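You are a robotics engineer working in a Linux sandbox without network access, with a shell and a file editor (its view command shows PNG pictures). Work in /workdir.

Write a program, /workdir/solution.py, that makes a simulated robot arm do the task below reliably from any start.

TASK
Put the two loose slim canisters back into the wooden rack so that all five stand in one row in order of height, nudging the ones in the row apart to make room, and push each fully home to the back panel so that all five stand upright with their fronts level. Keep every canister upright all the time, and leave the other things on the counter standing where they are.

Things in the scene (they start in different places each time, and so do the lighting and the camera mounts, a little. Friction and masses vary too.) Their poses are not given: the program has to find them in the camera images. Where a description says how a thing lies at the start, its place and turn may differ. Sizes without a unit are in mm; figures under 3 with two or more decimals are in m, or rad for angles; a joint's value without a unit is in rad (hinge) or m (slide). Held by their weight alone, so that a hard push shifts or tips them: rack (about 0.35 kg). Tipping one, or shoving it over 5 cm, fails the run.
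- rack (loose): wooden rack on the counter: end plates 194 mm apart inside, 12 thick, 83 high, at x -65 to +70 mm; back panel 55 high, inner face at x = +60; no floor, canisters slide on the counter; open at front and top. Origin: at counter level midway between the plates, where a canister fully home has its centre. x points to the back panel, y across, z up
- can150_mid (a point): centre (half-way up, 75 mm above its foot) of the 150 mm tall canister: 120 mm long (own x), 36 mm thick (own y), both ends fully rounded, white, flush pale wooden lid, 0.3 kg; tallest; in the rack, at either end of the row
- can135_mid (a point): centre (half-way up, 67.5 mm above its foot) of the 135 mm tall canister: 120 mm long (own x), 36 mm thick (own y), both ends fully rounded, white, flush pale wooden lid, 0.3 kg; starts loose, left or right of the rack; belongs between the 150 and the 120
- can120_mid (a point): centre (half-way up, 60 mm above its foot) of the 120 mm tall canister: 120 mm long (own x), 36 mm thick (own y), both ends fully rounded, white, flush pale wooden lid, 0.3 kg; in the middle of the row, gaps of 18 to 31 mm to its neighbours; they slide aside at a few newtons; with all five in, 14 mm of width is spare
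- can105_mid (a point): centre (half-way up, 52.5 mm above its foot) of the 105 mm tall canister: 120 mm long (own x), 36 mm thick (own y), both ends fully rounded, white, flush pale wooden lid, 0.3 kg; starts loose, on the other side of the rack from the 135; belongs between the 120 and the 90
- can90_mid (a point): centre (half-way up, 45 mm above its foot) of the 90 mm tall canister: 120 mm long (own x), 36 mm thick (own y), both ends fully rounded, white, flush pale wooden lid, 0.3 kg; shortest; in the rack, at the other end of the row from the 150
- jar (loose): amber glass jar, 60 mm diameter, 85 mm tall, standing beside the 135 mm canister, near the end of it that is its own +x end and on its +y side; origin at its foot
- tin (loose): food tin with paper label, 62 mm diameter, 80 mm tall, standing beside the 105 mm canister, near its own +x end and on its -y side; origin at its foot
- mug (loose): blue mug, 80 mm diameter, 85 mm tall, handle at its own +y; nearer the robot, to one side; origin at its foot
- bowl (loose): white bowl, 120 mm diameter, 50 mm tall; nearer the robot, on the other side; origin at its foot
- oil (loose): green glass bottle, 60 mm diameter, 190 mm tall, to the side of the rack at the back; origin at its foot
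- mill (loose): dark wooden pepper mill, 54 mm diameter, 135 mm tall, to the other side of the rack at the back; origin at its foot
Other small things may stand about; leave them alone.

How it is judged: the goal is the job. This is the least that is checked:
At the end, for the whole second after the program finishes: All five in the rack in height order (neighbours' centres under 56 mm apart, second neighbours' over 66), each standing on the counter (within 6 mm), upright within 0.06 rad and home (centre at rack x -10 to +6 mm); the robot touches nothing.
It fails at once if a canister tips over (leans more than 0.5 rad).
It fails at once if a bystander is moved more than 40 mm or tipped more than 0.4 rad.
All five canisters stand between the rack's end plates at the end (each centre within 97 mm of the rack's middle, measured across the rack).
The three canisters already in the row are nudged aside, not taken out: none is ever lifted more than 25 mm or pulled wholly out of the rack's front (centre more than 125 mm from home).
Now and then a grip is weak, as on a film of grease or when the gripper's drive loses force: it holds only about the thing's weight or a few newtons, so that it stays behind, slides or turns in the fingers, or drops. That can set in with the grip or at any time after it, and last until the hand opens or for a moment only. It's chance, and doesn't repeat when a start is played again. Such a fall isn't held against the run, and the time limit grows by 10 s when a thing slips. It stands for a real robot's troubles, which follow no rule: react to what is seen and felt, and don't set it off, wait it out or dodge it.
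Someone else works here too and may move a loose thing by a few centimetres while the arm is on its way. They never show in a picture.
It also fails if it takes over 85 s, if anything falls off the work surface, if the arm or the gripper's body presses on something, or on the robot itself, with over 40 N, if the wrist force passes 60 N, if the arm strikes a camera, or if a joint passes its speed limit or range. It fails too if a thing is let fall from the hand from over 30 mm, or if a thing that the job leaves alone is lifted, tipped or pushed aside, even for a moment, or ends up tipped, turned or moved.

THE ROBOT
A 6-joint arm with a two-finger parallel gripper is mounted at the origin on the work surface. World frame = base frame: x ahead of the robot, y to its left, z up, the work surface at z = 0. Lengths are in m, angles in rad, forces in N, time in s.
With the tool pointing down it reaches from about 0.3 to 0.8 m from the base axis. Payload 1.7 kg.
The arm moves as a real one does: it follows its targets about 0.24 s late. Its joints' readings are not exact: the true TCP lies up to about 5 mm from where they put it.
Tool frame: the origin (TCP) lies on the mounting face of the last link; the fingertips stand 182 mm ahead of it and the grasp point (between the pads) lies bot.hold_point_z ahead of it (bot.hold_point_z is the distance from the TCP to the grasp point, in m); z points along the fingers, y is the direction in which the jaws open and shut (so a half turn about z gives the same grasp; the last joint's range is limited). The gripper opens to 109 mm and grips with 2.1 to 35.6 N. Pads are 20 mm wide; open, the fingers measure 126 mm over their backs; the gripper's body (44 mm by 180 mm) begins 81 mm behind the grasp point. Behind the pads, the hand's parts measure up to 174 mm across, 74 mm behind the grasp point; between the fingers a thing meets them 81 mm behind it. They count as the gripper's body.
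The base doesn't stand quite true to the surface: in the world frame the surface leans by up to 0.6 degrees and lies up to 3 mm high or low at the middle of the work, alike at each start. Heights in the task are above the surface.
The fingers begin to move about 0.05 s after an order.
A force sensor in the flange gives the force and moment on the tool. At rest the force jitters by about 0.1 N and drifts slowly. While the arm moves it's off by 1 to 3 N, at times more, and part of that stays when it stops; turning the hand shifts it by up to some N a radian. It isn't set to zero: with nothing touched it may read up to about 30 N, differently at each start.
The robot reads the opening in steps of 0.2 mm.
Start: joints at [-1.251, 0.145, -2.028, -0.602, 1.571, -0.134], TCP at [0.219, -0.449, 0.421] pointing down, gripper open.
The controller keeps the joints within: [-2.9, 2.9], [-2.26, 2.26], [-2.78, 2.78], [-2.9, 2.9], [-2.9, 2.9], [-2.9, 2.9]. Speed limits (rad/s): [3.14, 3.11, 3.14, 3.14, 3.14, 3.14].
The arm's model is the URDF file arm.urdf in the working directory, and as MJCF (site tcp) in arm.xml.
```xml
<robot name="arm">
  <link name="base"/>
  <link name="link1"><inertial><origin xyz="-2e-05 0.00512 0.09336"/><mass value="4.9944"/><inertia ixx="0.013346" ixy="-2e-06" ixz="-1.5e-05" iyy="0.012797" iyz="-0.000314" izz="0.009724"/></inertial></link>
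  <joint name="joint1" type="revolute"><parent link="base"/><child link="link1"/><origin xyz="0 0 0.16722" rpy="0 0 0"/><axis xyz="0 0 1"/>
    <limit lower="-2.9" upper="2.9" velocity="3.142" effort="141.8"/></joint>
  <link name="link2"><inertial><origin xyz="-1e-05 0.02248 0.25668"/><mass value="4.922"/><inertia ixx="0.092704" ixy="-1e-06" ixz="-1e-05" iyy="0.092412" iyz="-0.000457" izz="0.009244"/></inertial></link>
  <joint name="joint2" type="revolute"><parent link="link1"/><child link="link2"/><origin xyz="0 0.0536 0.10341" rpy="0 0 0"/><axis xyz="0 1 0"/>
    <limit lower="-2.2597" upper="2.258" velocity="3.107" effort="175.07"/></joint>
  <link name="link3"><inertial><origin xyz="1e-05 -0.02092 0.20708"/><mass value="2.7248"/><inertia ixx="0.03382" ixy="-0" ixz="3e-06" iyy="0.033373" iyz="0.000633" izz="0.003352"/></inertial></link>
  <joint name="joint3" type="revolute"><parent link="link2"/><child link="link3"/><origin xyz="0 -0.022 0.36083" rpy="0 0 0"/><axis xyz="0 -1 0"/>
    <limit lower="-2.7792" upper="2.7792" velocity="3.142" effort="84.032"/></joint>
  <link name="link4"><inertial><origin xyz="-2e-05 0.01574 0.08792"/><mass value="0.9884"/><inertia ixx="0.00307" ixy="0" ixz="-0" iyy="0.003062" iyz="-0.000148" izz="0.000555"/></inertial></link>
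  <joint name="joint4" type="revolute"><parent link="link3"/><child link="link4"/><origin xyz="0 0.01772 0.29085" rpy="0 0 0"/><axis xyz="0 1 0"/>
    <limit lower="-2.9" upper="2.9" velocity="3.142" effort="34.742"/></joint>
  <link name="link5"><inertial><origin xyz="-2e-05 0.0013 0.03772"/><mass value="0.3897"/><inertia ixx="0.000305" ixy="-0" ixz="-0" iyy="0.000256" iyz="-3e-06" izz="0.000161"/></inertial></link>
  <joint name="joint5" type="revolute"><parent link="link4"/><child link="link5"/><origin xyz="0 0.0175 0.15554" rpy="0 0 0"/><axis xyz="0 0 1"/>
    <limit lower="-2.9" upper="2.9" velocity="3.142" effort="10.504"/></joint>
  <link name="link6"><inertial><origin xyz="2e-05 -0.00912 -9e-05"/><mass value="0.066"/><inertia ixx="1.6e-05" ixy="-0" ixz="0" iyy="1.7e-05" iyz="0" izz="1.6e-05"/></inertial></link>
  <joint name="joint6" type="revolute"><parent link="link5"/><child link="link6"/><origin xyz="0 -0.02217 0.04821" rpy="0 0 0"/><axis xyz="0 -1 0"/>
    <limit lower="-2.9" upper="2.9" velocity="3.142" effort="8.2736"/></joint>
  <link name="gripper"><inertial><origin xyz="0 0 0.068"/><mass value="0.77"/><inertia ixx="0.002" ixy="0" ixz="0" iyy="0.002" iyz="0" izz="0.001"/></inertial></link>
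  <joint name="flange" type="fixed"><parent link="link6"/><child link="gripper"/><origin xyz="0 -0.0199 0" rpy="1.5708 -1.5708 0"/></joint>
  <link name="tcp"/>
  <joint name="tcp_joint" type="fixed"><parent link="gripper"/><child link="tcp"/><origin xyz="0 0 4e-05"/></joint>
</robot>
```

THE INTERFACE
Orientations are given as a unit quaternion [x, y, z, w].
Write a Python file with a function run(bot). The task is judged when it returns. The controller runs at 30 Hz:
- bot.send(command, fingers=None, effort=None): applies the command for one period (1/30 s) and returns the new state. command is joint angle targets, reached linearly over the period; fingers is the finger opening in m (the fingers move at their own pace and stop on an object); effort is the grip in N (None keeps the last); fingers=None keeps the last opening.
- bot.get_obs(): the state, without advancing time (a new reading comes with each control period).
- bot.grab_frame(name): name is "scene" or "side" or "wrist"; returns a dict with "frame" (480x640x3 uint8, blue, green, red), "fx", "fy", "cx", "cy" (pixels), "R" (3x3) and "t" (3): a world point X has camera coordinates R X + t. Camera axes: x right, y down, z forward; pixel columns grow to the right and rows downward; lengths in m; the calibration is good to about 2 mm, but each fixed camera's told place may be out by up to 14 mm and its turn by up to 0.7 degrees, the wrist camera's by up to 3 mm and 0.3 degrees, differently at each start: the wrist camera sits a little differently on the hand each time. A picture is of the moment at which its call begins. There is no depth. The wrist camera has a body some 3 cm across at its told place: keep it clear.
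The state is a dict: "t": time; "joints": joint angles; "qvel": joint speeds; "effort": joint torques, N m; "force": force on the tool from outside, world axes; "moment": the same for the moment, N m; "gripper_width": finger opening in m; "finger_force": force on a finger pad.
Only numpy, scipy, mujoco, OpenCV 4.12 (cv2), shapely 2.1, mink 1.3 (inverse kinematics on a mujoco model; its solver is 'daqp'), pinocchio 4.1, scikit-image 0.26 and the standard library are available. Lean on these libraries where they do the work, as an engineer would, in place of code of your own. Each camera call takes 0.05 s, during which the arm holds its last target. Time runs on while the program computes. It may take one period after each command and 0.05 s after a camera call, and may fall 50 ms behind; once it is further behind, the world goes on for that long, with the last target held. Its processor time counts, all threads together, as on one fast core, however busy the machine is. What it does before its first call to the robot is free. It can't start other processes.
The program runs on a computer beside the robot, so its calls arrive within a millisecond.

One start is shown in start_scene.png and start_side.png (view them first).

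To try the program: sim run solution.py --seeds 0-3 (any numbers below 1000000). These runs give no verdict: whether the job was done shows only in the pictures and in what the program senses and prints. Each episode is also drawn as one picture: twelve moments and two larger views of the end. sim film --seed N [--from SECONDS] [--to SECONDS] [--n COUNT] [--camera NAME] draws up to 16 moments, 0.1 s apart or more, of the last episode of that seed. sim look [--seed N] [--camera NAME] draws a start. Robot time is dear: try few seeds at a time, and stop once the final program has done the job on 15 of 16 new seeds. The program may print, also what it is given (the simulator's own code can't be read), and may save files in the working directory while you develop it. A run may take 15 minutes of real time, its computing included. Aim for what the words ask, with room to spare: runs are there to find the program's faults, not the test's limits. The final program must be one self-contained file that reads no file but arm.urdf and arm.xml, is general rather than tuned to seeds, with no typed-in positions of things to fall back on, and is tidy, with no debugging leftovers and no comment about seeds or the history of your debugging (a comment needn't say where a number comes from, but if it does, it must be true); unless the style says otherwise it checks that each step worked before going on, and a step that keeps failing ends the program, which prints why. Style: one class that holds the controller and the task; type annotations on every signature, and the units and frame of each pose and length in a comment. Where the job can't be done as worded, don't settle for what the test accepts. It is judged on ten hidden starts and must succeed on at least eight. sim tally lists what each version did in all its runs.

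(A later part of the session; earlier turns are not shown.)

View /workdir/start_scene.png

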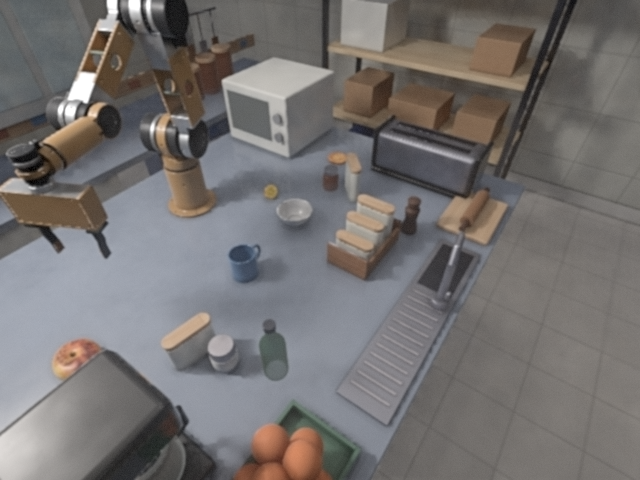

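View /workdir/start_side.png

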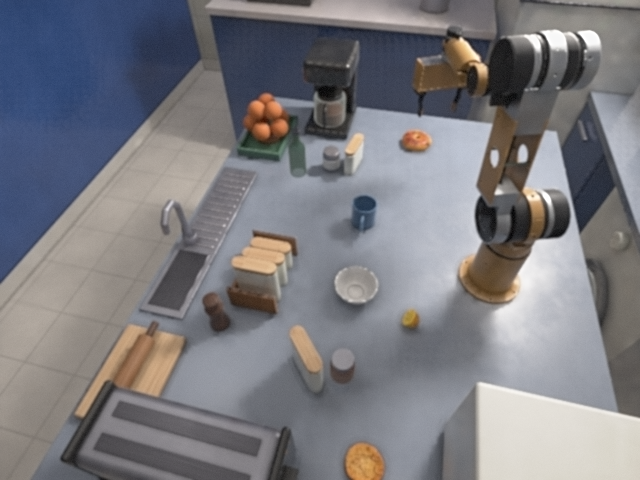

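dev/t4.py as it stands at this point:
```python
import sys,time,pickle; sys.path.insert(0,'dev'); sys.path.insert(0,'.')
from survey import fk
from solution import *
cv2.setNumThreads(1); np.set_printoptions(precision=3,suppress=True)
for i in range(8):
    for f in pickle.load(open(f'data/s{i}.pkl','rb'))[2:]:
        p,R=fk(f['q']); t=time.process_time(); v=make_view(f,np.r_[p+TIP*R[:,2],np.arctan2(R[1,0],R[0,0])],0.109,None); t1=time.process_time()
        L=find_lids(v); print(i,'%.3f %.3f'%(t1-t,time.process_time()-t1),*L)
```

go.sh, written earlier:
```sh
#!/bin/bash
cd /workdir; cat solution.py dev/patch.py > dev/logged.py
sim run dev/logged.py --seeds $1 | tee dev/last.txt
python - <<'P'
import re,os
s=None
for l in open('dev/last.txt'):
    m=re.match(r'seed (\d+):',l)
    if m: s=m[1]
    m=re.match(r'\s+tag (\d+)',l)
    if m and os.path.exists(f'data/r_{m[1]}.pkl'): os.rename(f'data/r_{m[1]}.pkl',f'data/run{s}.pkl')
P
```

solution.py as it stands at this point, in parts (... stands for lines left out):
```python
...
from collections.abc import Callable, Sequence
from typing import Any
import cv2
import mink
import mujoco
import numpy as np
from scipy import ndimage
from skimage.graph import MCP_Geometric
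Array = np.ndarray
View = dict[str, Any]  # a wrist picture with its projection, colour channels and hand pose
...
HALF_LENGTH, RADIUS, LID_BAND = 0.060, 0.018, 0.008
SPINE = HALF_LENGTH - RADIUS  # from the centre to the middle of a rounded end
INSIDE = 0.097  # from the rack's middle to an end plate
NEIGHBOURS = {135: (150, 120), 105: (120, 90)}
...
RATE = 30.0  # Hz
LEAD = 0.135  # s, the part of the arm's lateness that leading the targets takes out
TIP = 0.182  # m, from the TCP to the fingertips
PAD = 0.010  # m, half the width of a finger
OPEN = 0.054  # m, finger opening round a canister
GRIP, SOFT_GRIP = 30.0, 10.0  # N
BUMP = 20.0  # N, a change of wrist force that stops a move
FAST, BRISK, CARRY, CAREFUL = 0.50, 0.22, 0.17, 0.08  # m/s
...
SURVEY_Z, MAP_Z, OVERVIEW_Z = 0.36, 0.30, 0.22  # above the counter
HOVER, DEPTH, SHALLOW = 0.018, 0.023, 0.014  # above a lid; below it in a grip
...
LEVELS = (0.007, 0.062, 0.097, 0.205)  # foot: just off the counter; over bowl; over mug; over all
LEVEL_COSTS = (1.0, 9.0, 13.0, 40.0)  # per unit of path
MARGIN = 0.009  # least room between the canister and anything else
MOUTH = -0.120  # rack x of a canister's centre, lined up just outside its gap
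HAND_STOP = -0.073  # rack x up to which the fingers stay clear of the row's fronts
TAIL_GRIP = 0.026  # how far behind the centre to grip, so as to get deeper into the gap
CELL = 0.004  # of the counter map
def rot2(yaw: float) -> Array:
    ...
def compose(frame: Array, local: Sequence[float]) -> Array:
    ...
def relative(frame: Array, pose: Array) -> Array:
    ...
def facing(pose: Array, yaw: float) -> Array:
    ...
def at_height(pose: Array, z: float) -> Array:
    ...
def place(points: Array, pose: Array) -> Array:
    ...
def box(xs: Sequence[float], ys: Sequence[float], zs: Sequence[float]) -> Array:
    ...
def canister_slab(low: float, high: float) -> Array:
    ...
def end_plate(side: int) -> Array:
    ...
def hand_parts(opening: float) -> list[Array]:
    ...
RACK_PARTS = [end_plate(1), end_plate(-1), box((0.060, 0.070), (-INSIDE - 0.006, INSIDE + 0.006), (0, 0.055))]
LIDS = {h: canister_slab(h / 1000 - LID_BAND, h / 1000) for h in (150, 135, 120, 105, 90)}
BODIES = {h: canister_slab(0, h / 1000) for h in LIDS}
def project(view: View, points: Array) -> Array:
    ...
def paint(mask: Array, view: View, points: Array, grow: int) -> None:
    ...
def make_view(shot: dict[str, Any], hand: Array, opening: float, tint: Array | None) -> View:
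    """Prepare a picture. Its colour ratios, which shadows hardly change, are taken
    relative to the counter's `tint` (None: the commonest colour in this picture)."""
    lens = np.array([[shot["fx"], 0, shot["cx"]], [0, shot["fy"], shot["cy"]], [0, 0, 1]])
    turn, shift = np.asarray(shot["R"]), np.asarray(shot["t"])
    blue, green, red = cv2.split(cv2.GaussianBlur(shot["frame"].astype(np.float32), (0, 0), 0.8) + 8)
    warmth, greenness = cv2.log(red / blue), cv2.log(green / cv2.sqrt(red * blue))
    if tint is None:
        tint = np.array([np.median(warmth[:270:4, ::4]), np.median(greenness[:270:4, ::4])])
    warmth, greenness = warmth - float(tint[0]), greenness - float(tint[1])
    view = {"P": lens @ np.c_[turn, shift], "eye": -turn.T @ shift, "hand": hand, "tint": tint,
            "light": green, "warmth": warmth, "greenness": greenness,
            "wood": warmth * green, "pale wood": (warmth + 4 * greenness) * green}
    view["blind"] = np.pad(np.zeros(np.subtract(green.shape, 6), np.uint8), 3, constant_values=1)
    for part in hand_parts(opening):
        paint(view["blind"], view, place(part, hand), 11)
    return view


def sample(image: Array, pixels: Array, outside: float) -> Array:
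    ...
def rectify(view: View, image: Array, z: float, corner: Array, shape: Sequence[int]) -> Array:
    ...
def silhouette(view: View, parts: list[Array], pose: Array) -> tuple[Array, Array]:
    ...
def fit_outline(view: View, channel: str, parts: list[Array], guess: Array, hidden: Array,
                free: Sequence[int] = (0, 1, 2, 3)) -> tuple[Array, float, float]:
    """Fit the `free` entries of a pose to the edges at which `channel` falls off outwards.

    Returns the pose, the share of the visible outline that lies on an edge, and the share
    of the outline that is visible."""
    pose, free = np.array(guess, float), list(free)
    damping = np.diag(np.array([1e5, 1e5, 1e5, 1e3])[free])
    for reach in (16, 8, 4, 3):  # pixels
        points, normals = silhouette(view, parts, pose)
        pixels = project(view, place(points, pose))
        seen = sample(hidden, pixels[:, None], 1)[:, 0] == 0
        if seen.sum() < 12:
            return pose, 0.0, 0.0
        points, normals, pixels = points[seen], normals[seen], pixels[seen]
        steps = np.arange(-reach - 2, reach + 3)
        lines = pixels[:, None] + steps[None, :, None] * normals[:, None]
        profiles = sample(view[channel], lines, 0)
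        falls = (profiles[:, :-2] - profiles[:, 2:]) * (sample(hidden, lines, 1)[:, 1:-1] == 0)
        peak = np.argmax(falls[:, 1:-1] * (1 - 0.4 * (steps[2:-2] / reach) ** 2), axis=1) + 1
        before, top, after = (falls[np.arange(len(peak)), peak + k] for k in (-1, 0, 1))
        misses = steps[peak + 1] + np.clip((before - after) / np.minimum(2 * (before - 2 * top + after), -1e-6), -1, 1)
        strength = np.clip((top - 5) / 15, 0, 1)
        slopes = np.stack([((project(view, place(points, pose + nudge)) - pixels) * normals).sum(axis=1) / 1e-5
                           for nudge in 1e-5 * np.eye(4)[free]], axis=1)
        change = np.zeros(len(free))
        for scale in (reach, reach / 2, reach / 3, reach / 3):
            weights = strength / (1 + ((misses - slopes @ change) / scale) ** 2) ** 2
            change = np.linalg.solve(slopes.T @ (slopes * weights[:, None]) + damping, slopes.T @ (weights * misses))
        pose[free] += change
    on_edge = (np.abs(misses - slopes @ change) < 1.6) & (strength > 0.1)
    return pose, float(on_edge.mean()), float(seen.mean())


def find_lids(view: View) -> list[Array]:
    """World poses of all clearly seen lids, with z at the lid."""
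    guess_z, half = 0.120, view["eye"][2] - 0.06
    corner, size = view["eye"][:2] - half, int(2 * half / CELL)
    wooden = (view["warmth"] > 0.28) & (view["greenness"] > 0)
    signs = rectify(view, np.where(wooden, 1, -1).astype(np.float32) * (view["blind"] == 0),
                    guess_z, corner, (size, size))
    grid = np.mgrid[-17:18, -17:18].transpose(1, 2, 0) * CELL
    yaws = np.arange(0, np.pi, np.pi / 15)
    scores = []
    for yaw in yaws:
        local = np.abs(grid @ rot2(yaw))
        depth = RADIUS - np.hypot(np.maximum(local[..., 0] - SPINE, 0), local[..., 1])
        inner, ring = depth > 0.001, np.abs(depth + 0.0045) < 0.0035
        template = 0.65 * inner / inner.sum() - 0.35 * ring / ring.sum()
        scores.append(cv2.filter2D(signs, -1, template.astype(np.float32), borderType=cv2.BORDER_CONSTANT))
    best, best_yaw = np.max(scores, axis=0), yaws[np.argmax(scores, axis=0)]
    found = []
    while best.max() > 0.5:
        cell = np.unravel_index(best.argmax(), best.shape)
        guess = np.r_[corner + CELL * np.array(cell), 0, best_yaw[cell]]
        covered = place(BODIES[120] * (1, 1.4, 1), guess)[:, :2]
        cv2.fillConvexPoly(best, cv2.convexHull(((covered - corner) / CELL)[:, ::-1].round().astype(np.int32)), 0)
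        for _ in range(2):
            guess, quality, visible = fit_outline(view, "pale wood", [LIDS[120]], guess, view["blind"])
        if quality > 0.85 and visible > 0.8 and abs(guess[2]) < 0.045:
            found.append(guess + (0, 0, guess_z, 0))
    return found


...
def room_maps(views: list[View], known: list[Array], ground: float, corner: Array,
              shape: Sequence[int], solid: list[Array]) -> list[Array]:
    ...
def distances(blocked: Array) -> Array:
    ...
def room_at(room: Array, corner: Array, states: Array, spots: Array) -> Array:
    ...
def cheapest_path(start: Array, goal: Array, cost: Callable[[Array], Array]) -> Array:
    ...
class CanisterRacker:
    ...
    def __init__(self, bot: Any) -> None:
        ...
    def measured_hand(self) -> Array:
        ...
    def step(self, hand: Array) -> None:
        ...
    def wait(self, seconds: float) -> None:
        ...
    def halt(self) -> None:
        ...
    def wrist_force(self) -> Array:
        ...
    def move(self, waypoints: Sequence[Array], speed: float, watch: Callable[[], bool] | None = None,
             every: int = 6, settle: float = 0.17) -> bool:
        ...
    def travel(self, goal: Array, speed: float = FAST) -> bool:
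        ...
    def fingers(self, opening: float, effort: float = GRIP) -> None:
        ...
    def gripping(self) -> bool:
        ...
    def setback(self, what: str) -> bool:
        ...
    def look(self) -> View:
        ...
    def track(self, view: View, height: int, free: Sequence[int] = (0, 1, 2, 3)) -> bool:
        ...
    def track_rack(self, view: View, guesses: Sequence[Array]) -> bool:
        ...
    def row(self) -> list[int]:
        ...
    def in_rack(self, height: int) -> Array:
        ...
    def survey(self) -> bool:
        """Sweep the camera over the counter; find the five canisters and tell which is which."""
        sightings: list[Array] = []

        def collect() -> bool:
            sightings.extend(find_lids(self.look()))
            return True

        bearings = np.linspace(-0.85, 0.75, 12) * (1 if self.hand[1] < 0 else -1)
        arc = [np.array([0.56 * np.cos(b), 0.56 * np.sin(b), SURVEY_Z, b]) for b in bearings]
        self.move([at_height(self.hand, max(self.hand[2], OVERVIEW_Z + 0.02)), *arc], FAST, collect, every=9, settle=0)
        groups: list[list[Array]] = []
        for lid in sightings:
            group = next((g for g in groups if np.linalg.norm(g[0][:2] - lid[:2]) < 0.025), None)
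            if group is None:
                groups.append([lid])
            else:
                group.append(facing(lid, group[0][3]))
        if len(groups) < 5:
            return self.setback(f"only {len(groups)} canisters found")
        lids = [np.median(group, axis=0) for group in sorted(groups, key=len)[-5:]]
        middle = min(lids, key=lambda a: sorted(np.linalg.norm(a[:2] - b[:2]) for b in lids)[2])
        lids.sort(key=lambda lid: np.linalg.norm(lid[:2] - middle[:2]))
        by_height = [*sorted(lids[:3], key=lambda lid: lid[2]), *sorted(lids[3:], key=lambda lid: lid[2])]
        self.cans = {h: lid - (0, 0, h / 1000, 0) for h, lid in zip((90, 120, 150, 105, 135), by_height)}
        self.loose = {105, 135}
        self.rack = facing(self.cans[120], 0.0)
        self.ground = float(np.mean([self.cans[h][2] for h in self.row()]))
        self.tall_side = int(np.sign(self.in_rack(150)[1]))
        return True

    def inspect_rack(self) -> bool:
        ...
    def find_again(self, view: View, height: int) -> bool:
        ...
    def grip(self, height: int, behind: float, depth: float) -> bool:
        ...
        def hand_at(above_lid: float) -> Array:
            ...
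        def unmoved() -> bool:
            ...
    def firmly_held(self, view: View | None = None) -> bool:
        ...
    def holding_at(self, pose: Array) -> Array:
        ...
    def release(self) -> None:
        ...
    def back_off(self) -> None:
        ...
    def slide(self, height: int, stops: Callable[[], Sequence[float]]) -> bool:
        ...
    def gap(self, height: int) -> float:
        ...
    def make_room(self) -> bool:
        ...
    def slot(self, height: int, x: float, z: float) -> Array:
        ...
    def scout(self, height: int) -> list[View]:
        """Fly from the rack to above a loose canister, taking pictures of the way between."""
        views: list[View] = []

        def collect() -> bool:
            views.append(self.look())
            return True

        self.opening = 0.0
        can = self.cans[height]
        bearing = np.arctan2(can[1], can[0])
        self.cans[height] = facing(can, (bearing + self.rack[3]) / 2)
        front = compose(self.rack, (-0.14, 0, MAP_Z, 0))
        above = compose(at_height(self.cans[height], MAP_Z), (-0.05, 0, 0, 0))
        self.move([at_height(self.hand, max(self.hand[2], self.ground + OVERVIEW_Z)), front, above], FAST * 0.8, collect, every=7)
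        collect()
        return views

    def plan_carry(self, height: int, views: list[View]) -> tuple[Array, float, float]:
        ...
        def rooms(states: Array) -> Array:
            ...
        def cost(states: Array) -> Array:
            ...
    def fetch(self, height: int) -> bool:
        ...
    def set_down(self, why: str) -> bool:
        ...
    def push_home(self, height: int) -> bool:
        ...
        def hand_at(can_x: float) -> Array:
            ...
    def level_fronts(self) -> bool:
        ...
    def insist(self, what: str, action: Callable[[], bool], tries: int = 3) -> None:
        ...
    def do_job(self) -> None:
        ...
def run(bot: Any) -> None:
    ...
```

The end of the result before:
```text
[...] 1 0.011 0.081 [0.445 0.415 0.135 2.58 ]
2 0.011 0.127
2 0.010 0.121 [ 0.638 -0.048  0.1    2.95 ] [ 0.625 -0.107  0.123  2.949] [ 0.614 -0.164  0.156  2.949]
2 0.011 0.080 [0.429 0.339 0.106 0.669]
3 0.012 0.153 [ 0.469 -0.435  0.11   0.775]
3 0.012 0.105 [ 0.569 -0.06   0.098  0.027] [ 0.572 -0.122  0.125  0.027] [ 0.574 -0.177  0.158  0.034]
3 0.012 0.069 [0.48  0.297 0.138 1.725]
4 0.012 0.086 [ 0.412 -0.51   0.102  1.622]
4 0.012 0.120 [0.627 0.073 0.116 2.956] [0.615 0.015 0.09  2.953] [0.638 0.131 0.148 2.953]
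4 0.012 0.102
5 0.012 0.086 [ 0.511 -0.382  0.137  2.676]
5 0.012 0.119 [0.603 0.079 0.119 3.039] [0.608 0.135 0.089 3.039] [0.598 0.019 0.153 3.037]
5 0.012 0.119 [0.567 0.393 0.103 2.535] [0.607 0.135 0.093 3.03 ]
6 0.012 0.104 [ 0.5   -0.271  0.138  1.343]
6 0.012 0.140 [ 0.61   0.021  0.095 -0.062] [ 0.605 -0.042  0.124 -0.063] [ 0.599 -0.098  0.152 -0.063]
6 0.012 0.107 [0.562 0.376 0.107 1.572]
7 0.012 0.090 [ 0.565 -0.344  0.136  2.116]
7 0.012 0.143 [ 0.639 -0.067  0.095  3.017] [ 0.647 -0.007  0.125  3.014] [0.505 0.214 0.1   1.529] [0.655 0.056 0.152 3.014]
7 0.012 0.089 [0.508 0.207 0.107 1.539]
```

```bash
cd /workdir; python - <<'E'
s=open('solution.py').read()
s=s.replace('''        sightings: list[Array] = []

        def collect() -> bool:
            sightings.extend(find_lids(self.look()))
            return True
''','''        views: list[View] = []

        def collect() -> bool:
            views.append(self.look())
            return True
''').replace("        for lid in sightings:\n","        for lid in (lid for view in views[1:] for lid in find_lids(view)):\n")
open('solution.py','w').write(s)
E
dev/go.sh 1
```

```text
seed 1: ran (9.0 s, 0.27 s of it while the program computed)
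  peaks (forces smoothed over 0.04 s; joint_speed as a share of its limit): {'wrist_N': 1.49, 'joint_speed': 0.38}
  printed:
    tag 8878
    3.2 s: done: find the canisters
    5.2 s: a canister of the row is not to be seen
      5.2 rack [602.8 -55.7   3.4 190.5] 150:[-0.3 62.3 -1.2] 120:[ 0.  -0.   0.1] 90:[ -0.9 -55.9  -0.4] skew 0.0 reach 70.0
    6.2 s: a canister of the row is not to be seen
      6.2 rack [602.9 -55.7   3.7 190.3] 150:[-0.3 62.4 -1. ] 120:[ 0.  0. -0.] 90:[ -0.9 -55.9  -1.4] skew 0.0 reach 70.0
    7.2 s: a canister of the row is not to be seen
      7.2 rack [602.9 -55.8   3.7 191.1] 150:[-0.3 62.4 -1.8] 120:[-0.  -0.   0.1] 90:[ -0.9 -55.9  -2. ] skew 0.0 reach 70.0
    Stopped: could not make room in the row in 3 tries
    end 7.7
seed 1 drawn, picture: /workdir/pics/film_11_1.png
1 run
```

```bash
cd /workdir; cat > dev/show.py <<'E'
import sys,pickle; sys.path.insert(0,'.')
from solution import *
np.set_printoptions(precision=4,suppress=True,linewidth=160)
def load(seed):
    L=pickle.load(open(f'data/run{seed}.pkl','rb'))
    for s in L['shots']: s['frame']=cv2.imdecode(s['frame'],1)
    return L
def view(L,i):
    s0=L['shots'][0]; t=make_view(s0,s0['hand'],s0['w'],None)['tint']; s=L['shots'][i]
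    return make_view(s,s['hand'],s['w'],t)
def draw(L,i,verbose=True):
    s=L['shots'][i]; v=view(L,i); im=s['frame'].copy()
    im[cv2.morphologyEx(v['blind'],cv2.MORPH_GRADIENT,np.ones((2,2)))>0]=255
    for k,ch,parts,g,(p,q,vis) in L['fits']:
        if k!=i: continue
        if verbose: print(i,'%.1f'%s['time'],ch,int(parts[0][:,2].max()*1000+.5),(p*1000).round(1),'d',((p-g)*1000).round(1),'q %.2f vis %.2f'%(q,vis))
        pts,_=silhouette(v,parts,p)
        for u,w in project(v,place(pts,p)): cv2.circle(im,(int(round(u)),int(round(w))),1,(0,255,0) if q>.7 else (0,0,255),-1)
    cv2.putText(im,'%d t=%.1f'%(i,s['time']),(10,465),0,.8,(255,255,255),2)
    return im
def tile(ims,n=3):
    ims=list(ims)
    while len(ims)%n: ims.append(ims[0]*0)
    return np.vstack([np.hstack(ims[i:i+n]) for i in range(0,len(ims),n)])
if __name__=='__main__':
    L=load(sys.argv[1]); print([(i,round(s['time'],1)) for i,s in enumerate(L['shots'])])
    cv2.imwrite('m.png',tile([draw(L,int(i)) for i in sys.argv[2:]]))
E
python dev/show.py 1 0 3 6 8 9 10 | tail -30
```

View /workdir/m.png

```text
8 3.1 pale wood 120 [ 445.6  413.7   16.6 2581.1] d [ 0.4 -0.3 16.6 67.8] q 1.00 vis 1.00
8 3.1 pale wood 120 [ 445.6  413.7   16.6 2581.2] d [-0.   0.   0.1  0.1] q 1.00 vis 1.00
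9 5.2 pale wood 150 [590.2   5.7   2.5 190.1] d [-0.5  0.2 -0.9  0.8] q 0.65 vis 1.00
9 5.2 pale wood 120 [602.8 -55.7   3.4 190.6] d [-1.  -0.8  1.3  2.5] q 1.00 vis 1.00
9 5.2 pale wood 90 [ 612.5 -110.8    4.7  190. ] d [-1.  -0.3  4.8  6. ] q 1.00 vis 1.00
9 5.2 pale wood 120 [ 555.3 -265.7  -23.7 2385.6] d [ -4.7 -20.1 -23.7  81.7] q 0.65 vis 1.00
9 5.2 pale wood 120 [ 554.4 -270.2  -29.1 2386.9] d [-0.9 -4.4 -5.4  1.3] q 0.85 vis 1.00
9 5.2 pale wood 120 [602.8 -55.7   3.4 190.6] d [ -1.2  -2.    3.4 -18.9] q 1.00 vis 1.00
9 5.2 pale wood 120 [602.8 -55.7   3.4 190.5] d [ 0.  -0.   0.  -0.1] q 1.00 vis 1.00
9 5.2 pale wood 120 [ 612.6 -110.8  -25.2  190.1] d [  0.5  -1.1 -25.2 -19.4] q 1.00 vis 1.00
9 5.2 pale wood 120 [ 612.6 -110.8  -25.3  189.8] d [-0.   0.  -0.  -0.2] q 1.00 vis 1.00
9 5.2 pale wood 120 [591.4  14.4  16.  187.6] d [ -0.6   4.1  16.  -21.8] q 0.84 vis 1.00
9 5.2 pale wood 120 [590.3   5.7  32.5 190.3] d [-1.2 -8.8 16.5  2.7] q 0.66 vis 1.00
9 5.2 pale wood 150 [590.2   5.7   2.5 190.1] d [-0.5  0.2 -0.9  0.8] q 0.65 vis 1.00
9 5.2 pale wood 120 [602.8 -55.7   3.4 190.6] d [0.  0.  0.  0.1] q 1.00 vis 1.00
9 5.2 pale wood 90 [ 612.6 -110.8    4.8  190.1] d [0.  0.  0.  0.3] q 1.00 vis 1.00
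10 6.2 pale wood 150 [590.2   5.6   2.5 190.4] d [-0.5  0.2 -1.   1.1] q 0.65 vis 1.00
10 6.2 pale wood 120 [602.9 -55.7   3.7 190.2] d [ 0.1 -0.   0.3 -0.4] q 1.00 vis 1.00
10 6.2 pale wood 90 [ 612.6 -110.8    4.7  188.9] d [ 0.  -0.  -0.1 -1.1] q 1.00 vis 1.00
10 6.2 pale wood 120 [602.9 -55.7   3.8 190.4] d [ -2.2  -2.2   3.8 -19.1] q 1.00 vis 1.00
10 6.2 pale wood 120 [602.9 -55.7   3.7 190.3] d [-0. -0. -0. -0.] q 1.00 vis 1.00
10 6.2 pale wood 120 [ 556.2 -260.6  -17.5 2380.4] d [ -4.8 -15.  -17.5  76.6] q 0.57 vis 1.00
10 6.2 pale wood 120 [ 554.9 -267.4  -25.7 2387.7] d [-1.3 -6.8 -8.2  7.2] q 0.75 vis 1.00
10 6.2 pale wood 120 [ 612.6 -110.8  -25.3  188.9] d [ -4.5  -1.2 -25.3 -20.5] q 1.00 vis 1.00
10 6.2 pale wood 120 [ 612.6 -110.8  -25.3  188.9] d [-0. -0. -0. -0.] q 1.00 vis 1.00
10 6.2 pale wood 120 [583.1  12.2  16.5 194. ] d [  6.   -6.2  16.5 -15.4] q 0.82 vis 1.00
10 6.2 pale wood 120 [590.2   5.6  32.5 190.5] d [ 7.2 -6.6 16.  -3.5] q 0.65 vis 1.00
10 6.2 pale wood 150 [590.2   5.6   2.5 190.4] d [-0.5  0.2 -1.   1.1] q 0.65 vis 1.00
10 6.2 pale wood 120 [602.9 -55.7   3.7 190.3] d [ 0.  0.  0. -0.] q 1.00 vis 1.00
10 6.2 pale wood 90 [ 612.6 -110.8    4.7  188.9] d [0. 0. 0. 0.] q 1.00 vis 1.00
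```

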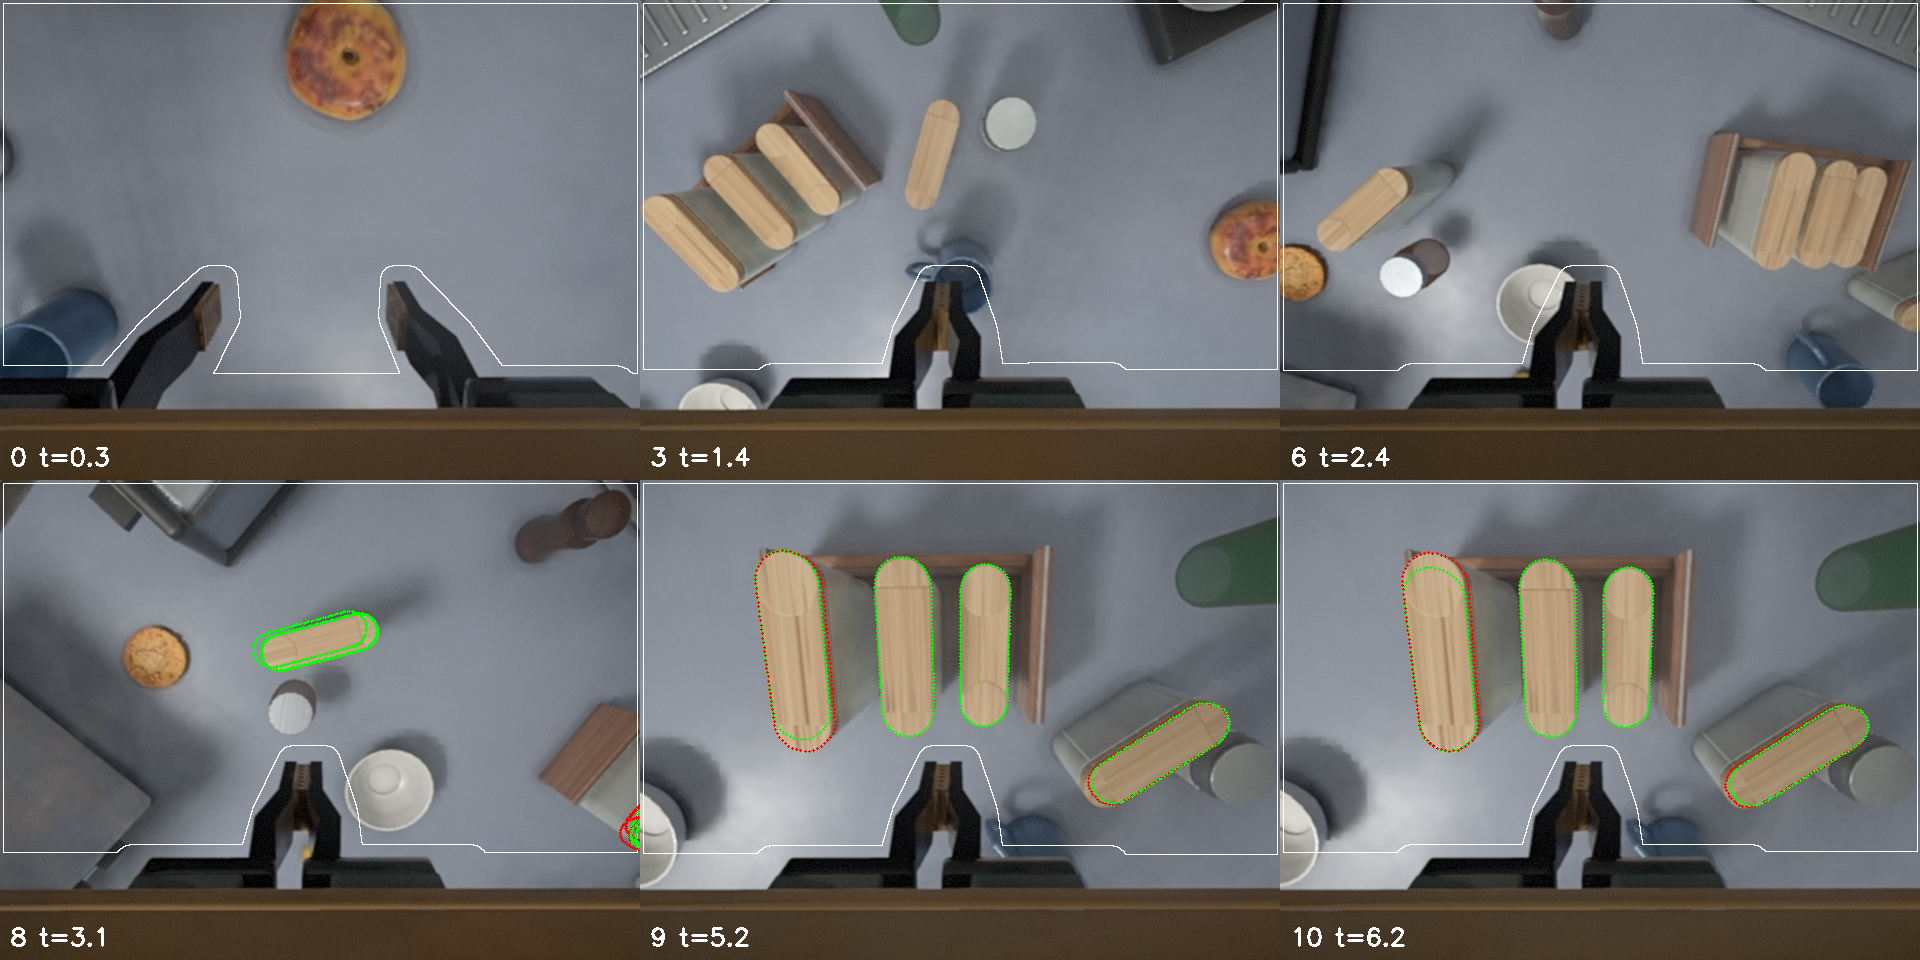

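```bash
cd /workdir; python - <<'E'
s=open('solution.py').read()
s=s.replace('''"light": green, "warmth": warmth, "greenness": greenness,
            "wood": warmth * green, "pale wood": (warmth + 4 * greenness) * green}''','''"light": green, "warmth": warmth, "greenness": greenness, "paleness": warmth + 4 * greenness}''')
s=s.replace('"pale wood"','"paleness"').replace('"wood"','"warmth"')
s=s.replace('''        profiles = sample(view[channel], lines, 0)
''','''        # Weighting the colour by brightness keeps a blurred edge in its place, except at
        # the foot of a shaded flank, where it would favour the flank's upper edge.
        above = project(view, place(points + (0, 0, LID_BAND), pose))
        flank = (points[:, 2] < parts[0][:, 2].min() + 1e-6) & (((pixels - above) * normals).sum(axis=1) > 2.5)
        profiles = sample(view[channel], lines, 0) * np.where(flank[:, None], 110, sample(view["light"], lines, 0))
''')
open('solution.py','w').write(s)
E
python dev/t4.py | cut -c1-150; python - <<'E'
import sys; sys.path.insert(0,'dev')
from show import *
L=load(1)
for i in range(12): print(i,*find_lids(view(L,i)))
E
```

```bash
cd /workdir; dev/go.sh 1
```

```text
0 0.019 0.151 [ 0.355 -0.271  0.137  1.333]
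0 0.015 0.151 [ 0.553 -0.059  0.121  2.915] [0.549 0.169 0.109 2.732] [0.568 0.    0.096 2.92 ]
0 0.013 0.087 [0.549 0.168 0.109 2.738]
1 0.012 0.107 [ 0.561 -0.253  0.106  2.375]
1 0.013 0.148 [ 0.613 -0.112  0.092  0.187] [ 0.603 -0.056  0.123  0.188] [ 0.558 -0.255  0.11   2.372] [0.591 0.006 0.155 0.19 ]
1 0.011 0.085 [0.445 0.415 0.135 2.58 ]
2 0.011 0.146
2 0.011 0.128 [ 0.638 -0.048  0.099  2.95 ] [ 0.625 -0.107  0.123  2.949] [ 0.614 -0.164  0.157  2.948]
2 0.012 0.087 [0.429 0.339 0.106 0.669]
3 0.012 0.171 [ 0.469 -0.435  0.11   0.774]
3 0.012 0.131 [ 0.569 -0.06   0.098  0.027] [ 0.572 -0.122  0.126  0.029] [ 0.574 -0.177  0.158  0.034]
3 0.012 0.087 [0.48  0.297 0.138 1.725]
4 0.011 0.087 [ 0.412 -0.51   0.102  1.622]
4 0.012 0.131 [0.627 0.073 0.116 2.956] [0.615 0.015 0.09  2.953] [0.638 0.13  0.149 2.952]
4 0.012 0.107
5 0.011 0.088 [ 0.511 -0.382  0.137  2.676]
5 0.012 0.133 [0.603 0.08  0.119 3.039] [0.609 0.135 0.091 3.035] [0.598 0.019 0.153 3.037]
5 0.011 0.120 [0.567 0.393 0.103 2.535] [0.606 0.137 0.095 3.026]
6 0.011 0.098 [ 0.5   -0.271  0.137  1.343]
6 0.011 0.140 [ 0.61   0.021  0.096 -0.062] [ 0.605 -0.042  0.124 -0.063] [ 0.599 -0.098  0.152 -0.063]
6 0.011 0.101 [0.562 0.376 0.107 1.572]
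7 0.009 0.078 [ 0.565 -0.344  0.136  2.116]
7 0.011 0.140 [ 0.639 -0.067  0.095  3.018] [ 0.647 -0.007  0.125  3.014] [0.507 0.209 0.106 1.529] [0.655 0.057 0.152 3.013]
7 0.011 0.091 [0.508 0.207 0.106 1.539]
0
1
2 [ 0.5607 -0.2531  0.1068  2.3705]
3 [ 0.5595 -0.2536  0.1048  2.3797] [ 0.6153 -0.107   0.0877  0.1833] [ 0.6034 -0.0569  0.1257  0.1921]
4 [ 0.5575 -0.2567  0.1032  2.3807] [ 0.6136 -0.1105  0.0957  0.1908] [ 0.6039 -0.0551  0.1234  0.1923] [0.591  0.0079 0.149  0.1913]
5 [ 0.5575 -0.2561  0.1078  2.3684] [ 0.603  -0.057   0.1214  0.1846] [ 0.613  -0.1138  0.0887  0.1862] [0.5909 0.0054 0.1546 0.1887]
6 [0.4419 0.4204 0.1286 2.5769] [0.5902 0.0055 0.1546 0.1851]
7 [0.4445 0.415  0.1338 2.5802]
8 [0.4455 0.4137 0.1362 2.5789]
9 [ 0.5575 -0.2554  0.1088  2.3736] [ 0.603  -0.0558  0.1239  0.1909] [ 0.6127 -0.1108  0.0947  0.19  ] [0.5903 0.0058 0.1523 0.1891]
10 [ 0.603  -0.0558  0.124   0.1914] [ 0.5573 -0.2556  0.1085  2.3773] [ 0.6126 -0.1108  0.0944  0.1872] [0.5902 0.0058 0.1522 0.19  ]
11 [ 0.5575 -0.2552  0.109   2.3702] [ 0.6029 -0.0558  0.1237  0.191 ] [ 0.6126 -0.1109  0.0945  0.1882] [0.5903 0.0057 0.1525 0.1897]
```

```text
seed 1: ran (19.02 s, 0.43 s of it while the program computed)
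  peaks (forces smoothed over 0.04 s; joint_speed as a share of its limit): {'wrist_N': 2.04, 'joint_speed': 0.38}
  printed:
    tag 8878
    3.2 s: done: find the canisters
      5.4 rack [604.  -54.1   3.6 191.3] 150:[-2.1 61.4 -2.7] 120:[-1.4 -1.3 -0.6] 90:[ -2.3 -57.2  -0.8] skew 0.0 reach 70.0
    7.7 s: the grip on the 150 mm canister failed
      9.8 rack [603.9 -54.2   3.6 192.9] 150:[-1.9 62.  -4.4] 120:[-1.3 -1.3 -2.3] 90:[ -2.3 -57.2  -3.8] skew 0.0 reach 70.0
    12.1 s: the grip on the 150 mm canister failed
      14.3 rack [603.9 -54.2   3.6 192.8] 150:[-2.  62.7 -4.3] 120:[-1.3 -1.3 -2.2] 90:[ -2.3 -57.2  -3.2] skew 0.0 reach 70.0
    16.6 s: the grip on the 150 mm canister failed
    Stopped: could not make room in the row in 3 tries
    end 17.7
seed 1 drawn, picture: /workdir/pics/film_12_1.png
1 run
```

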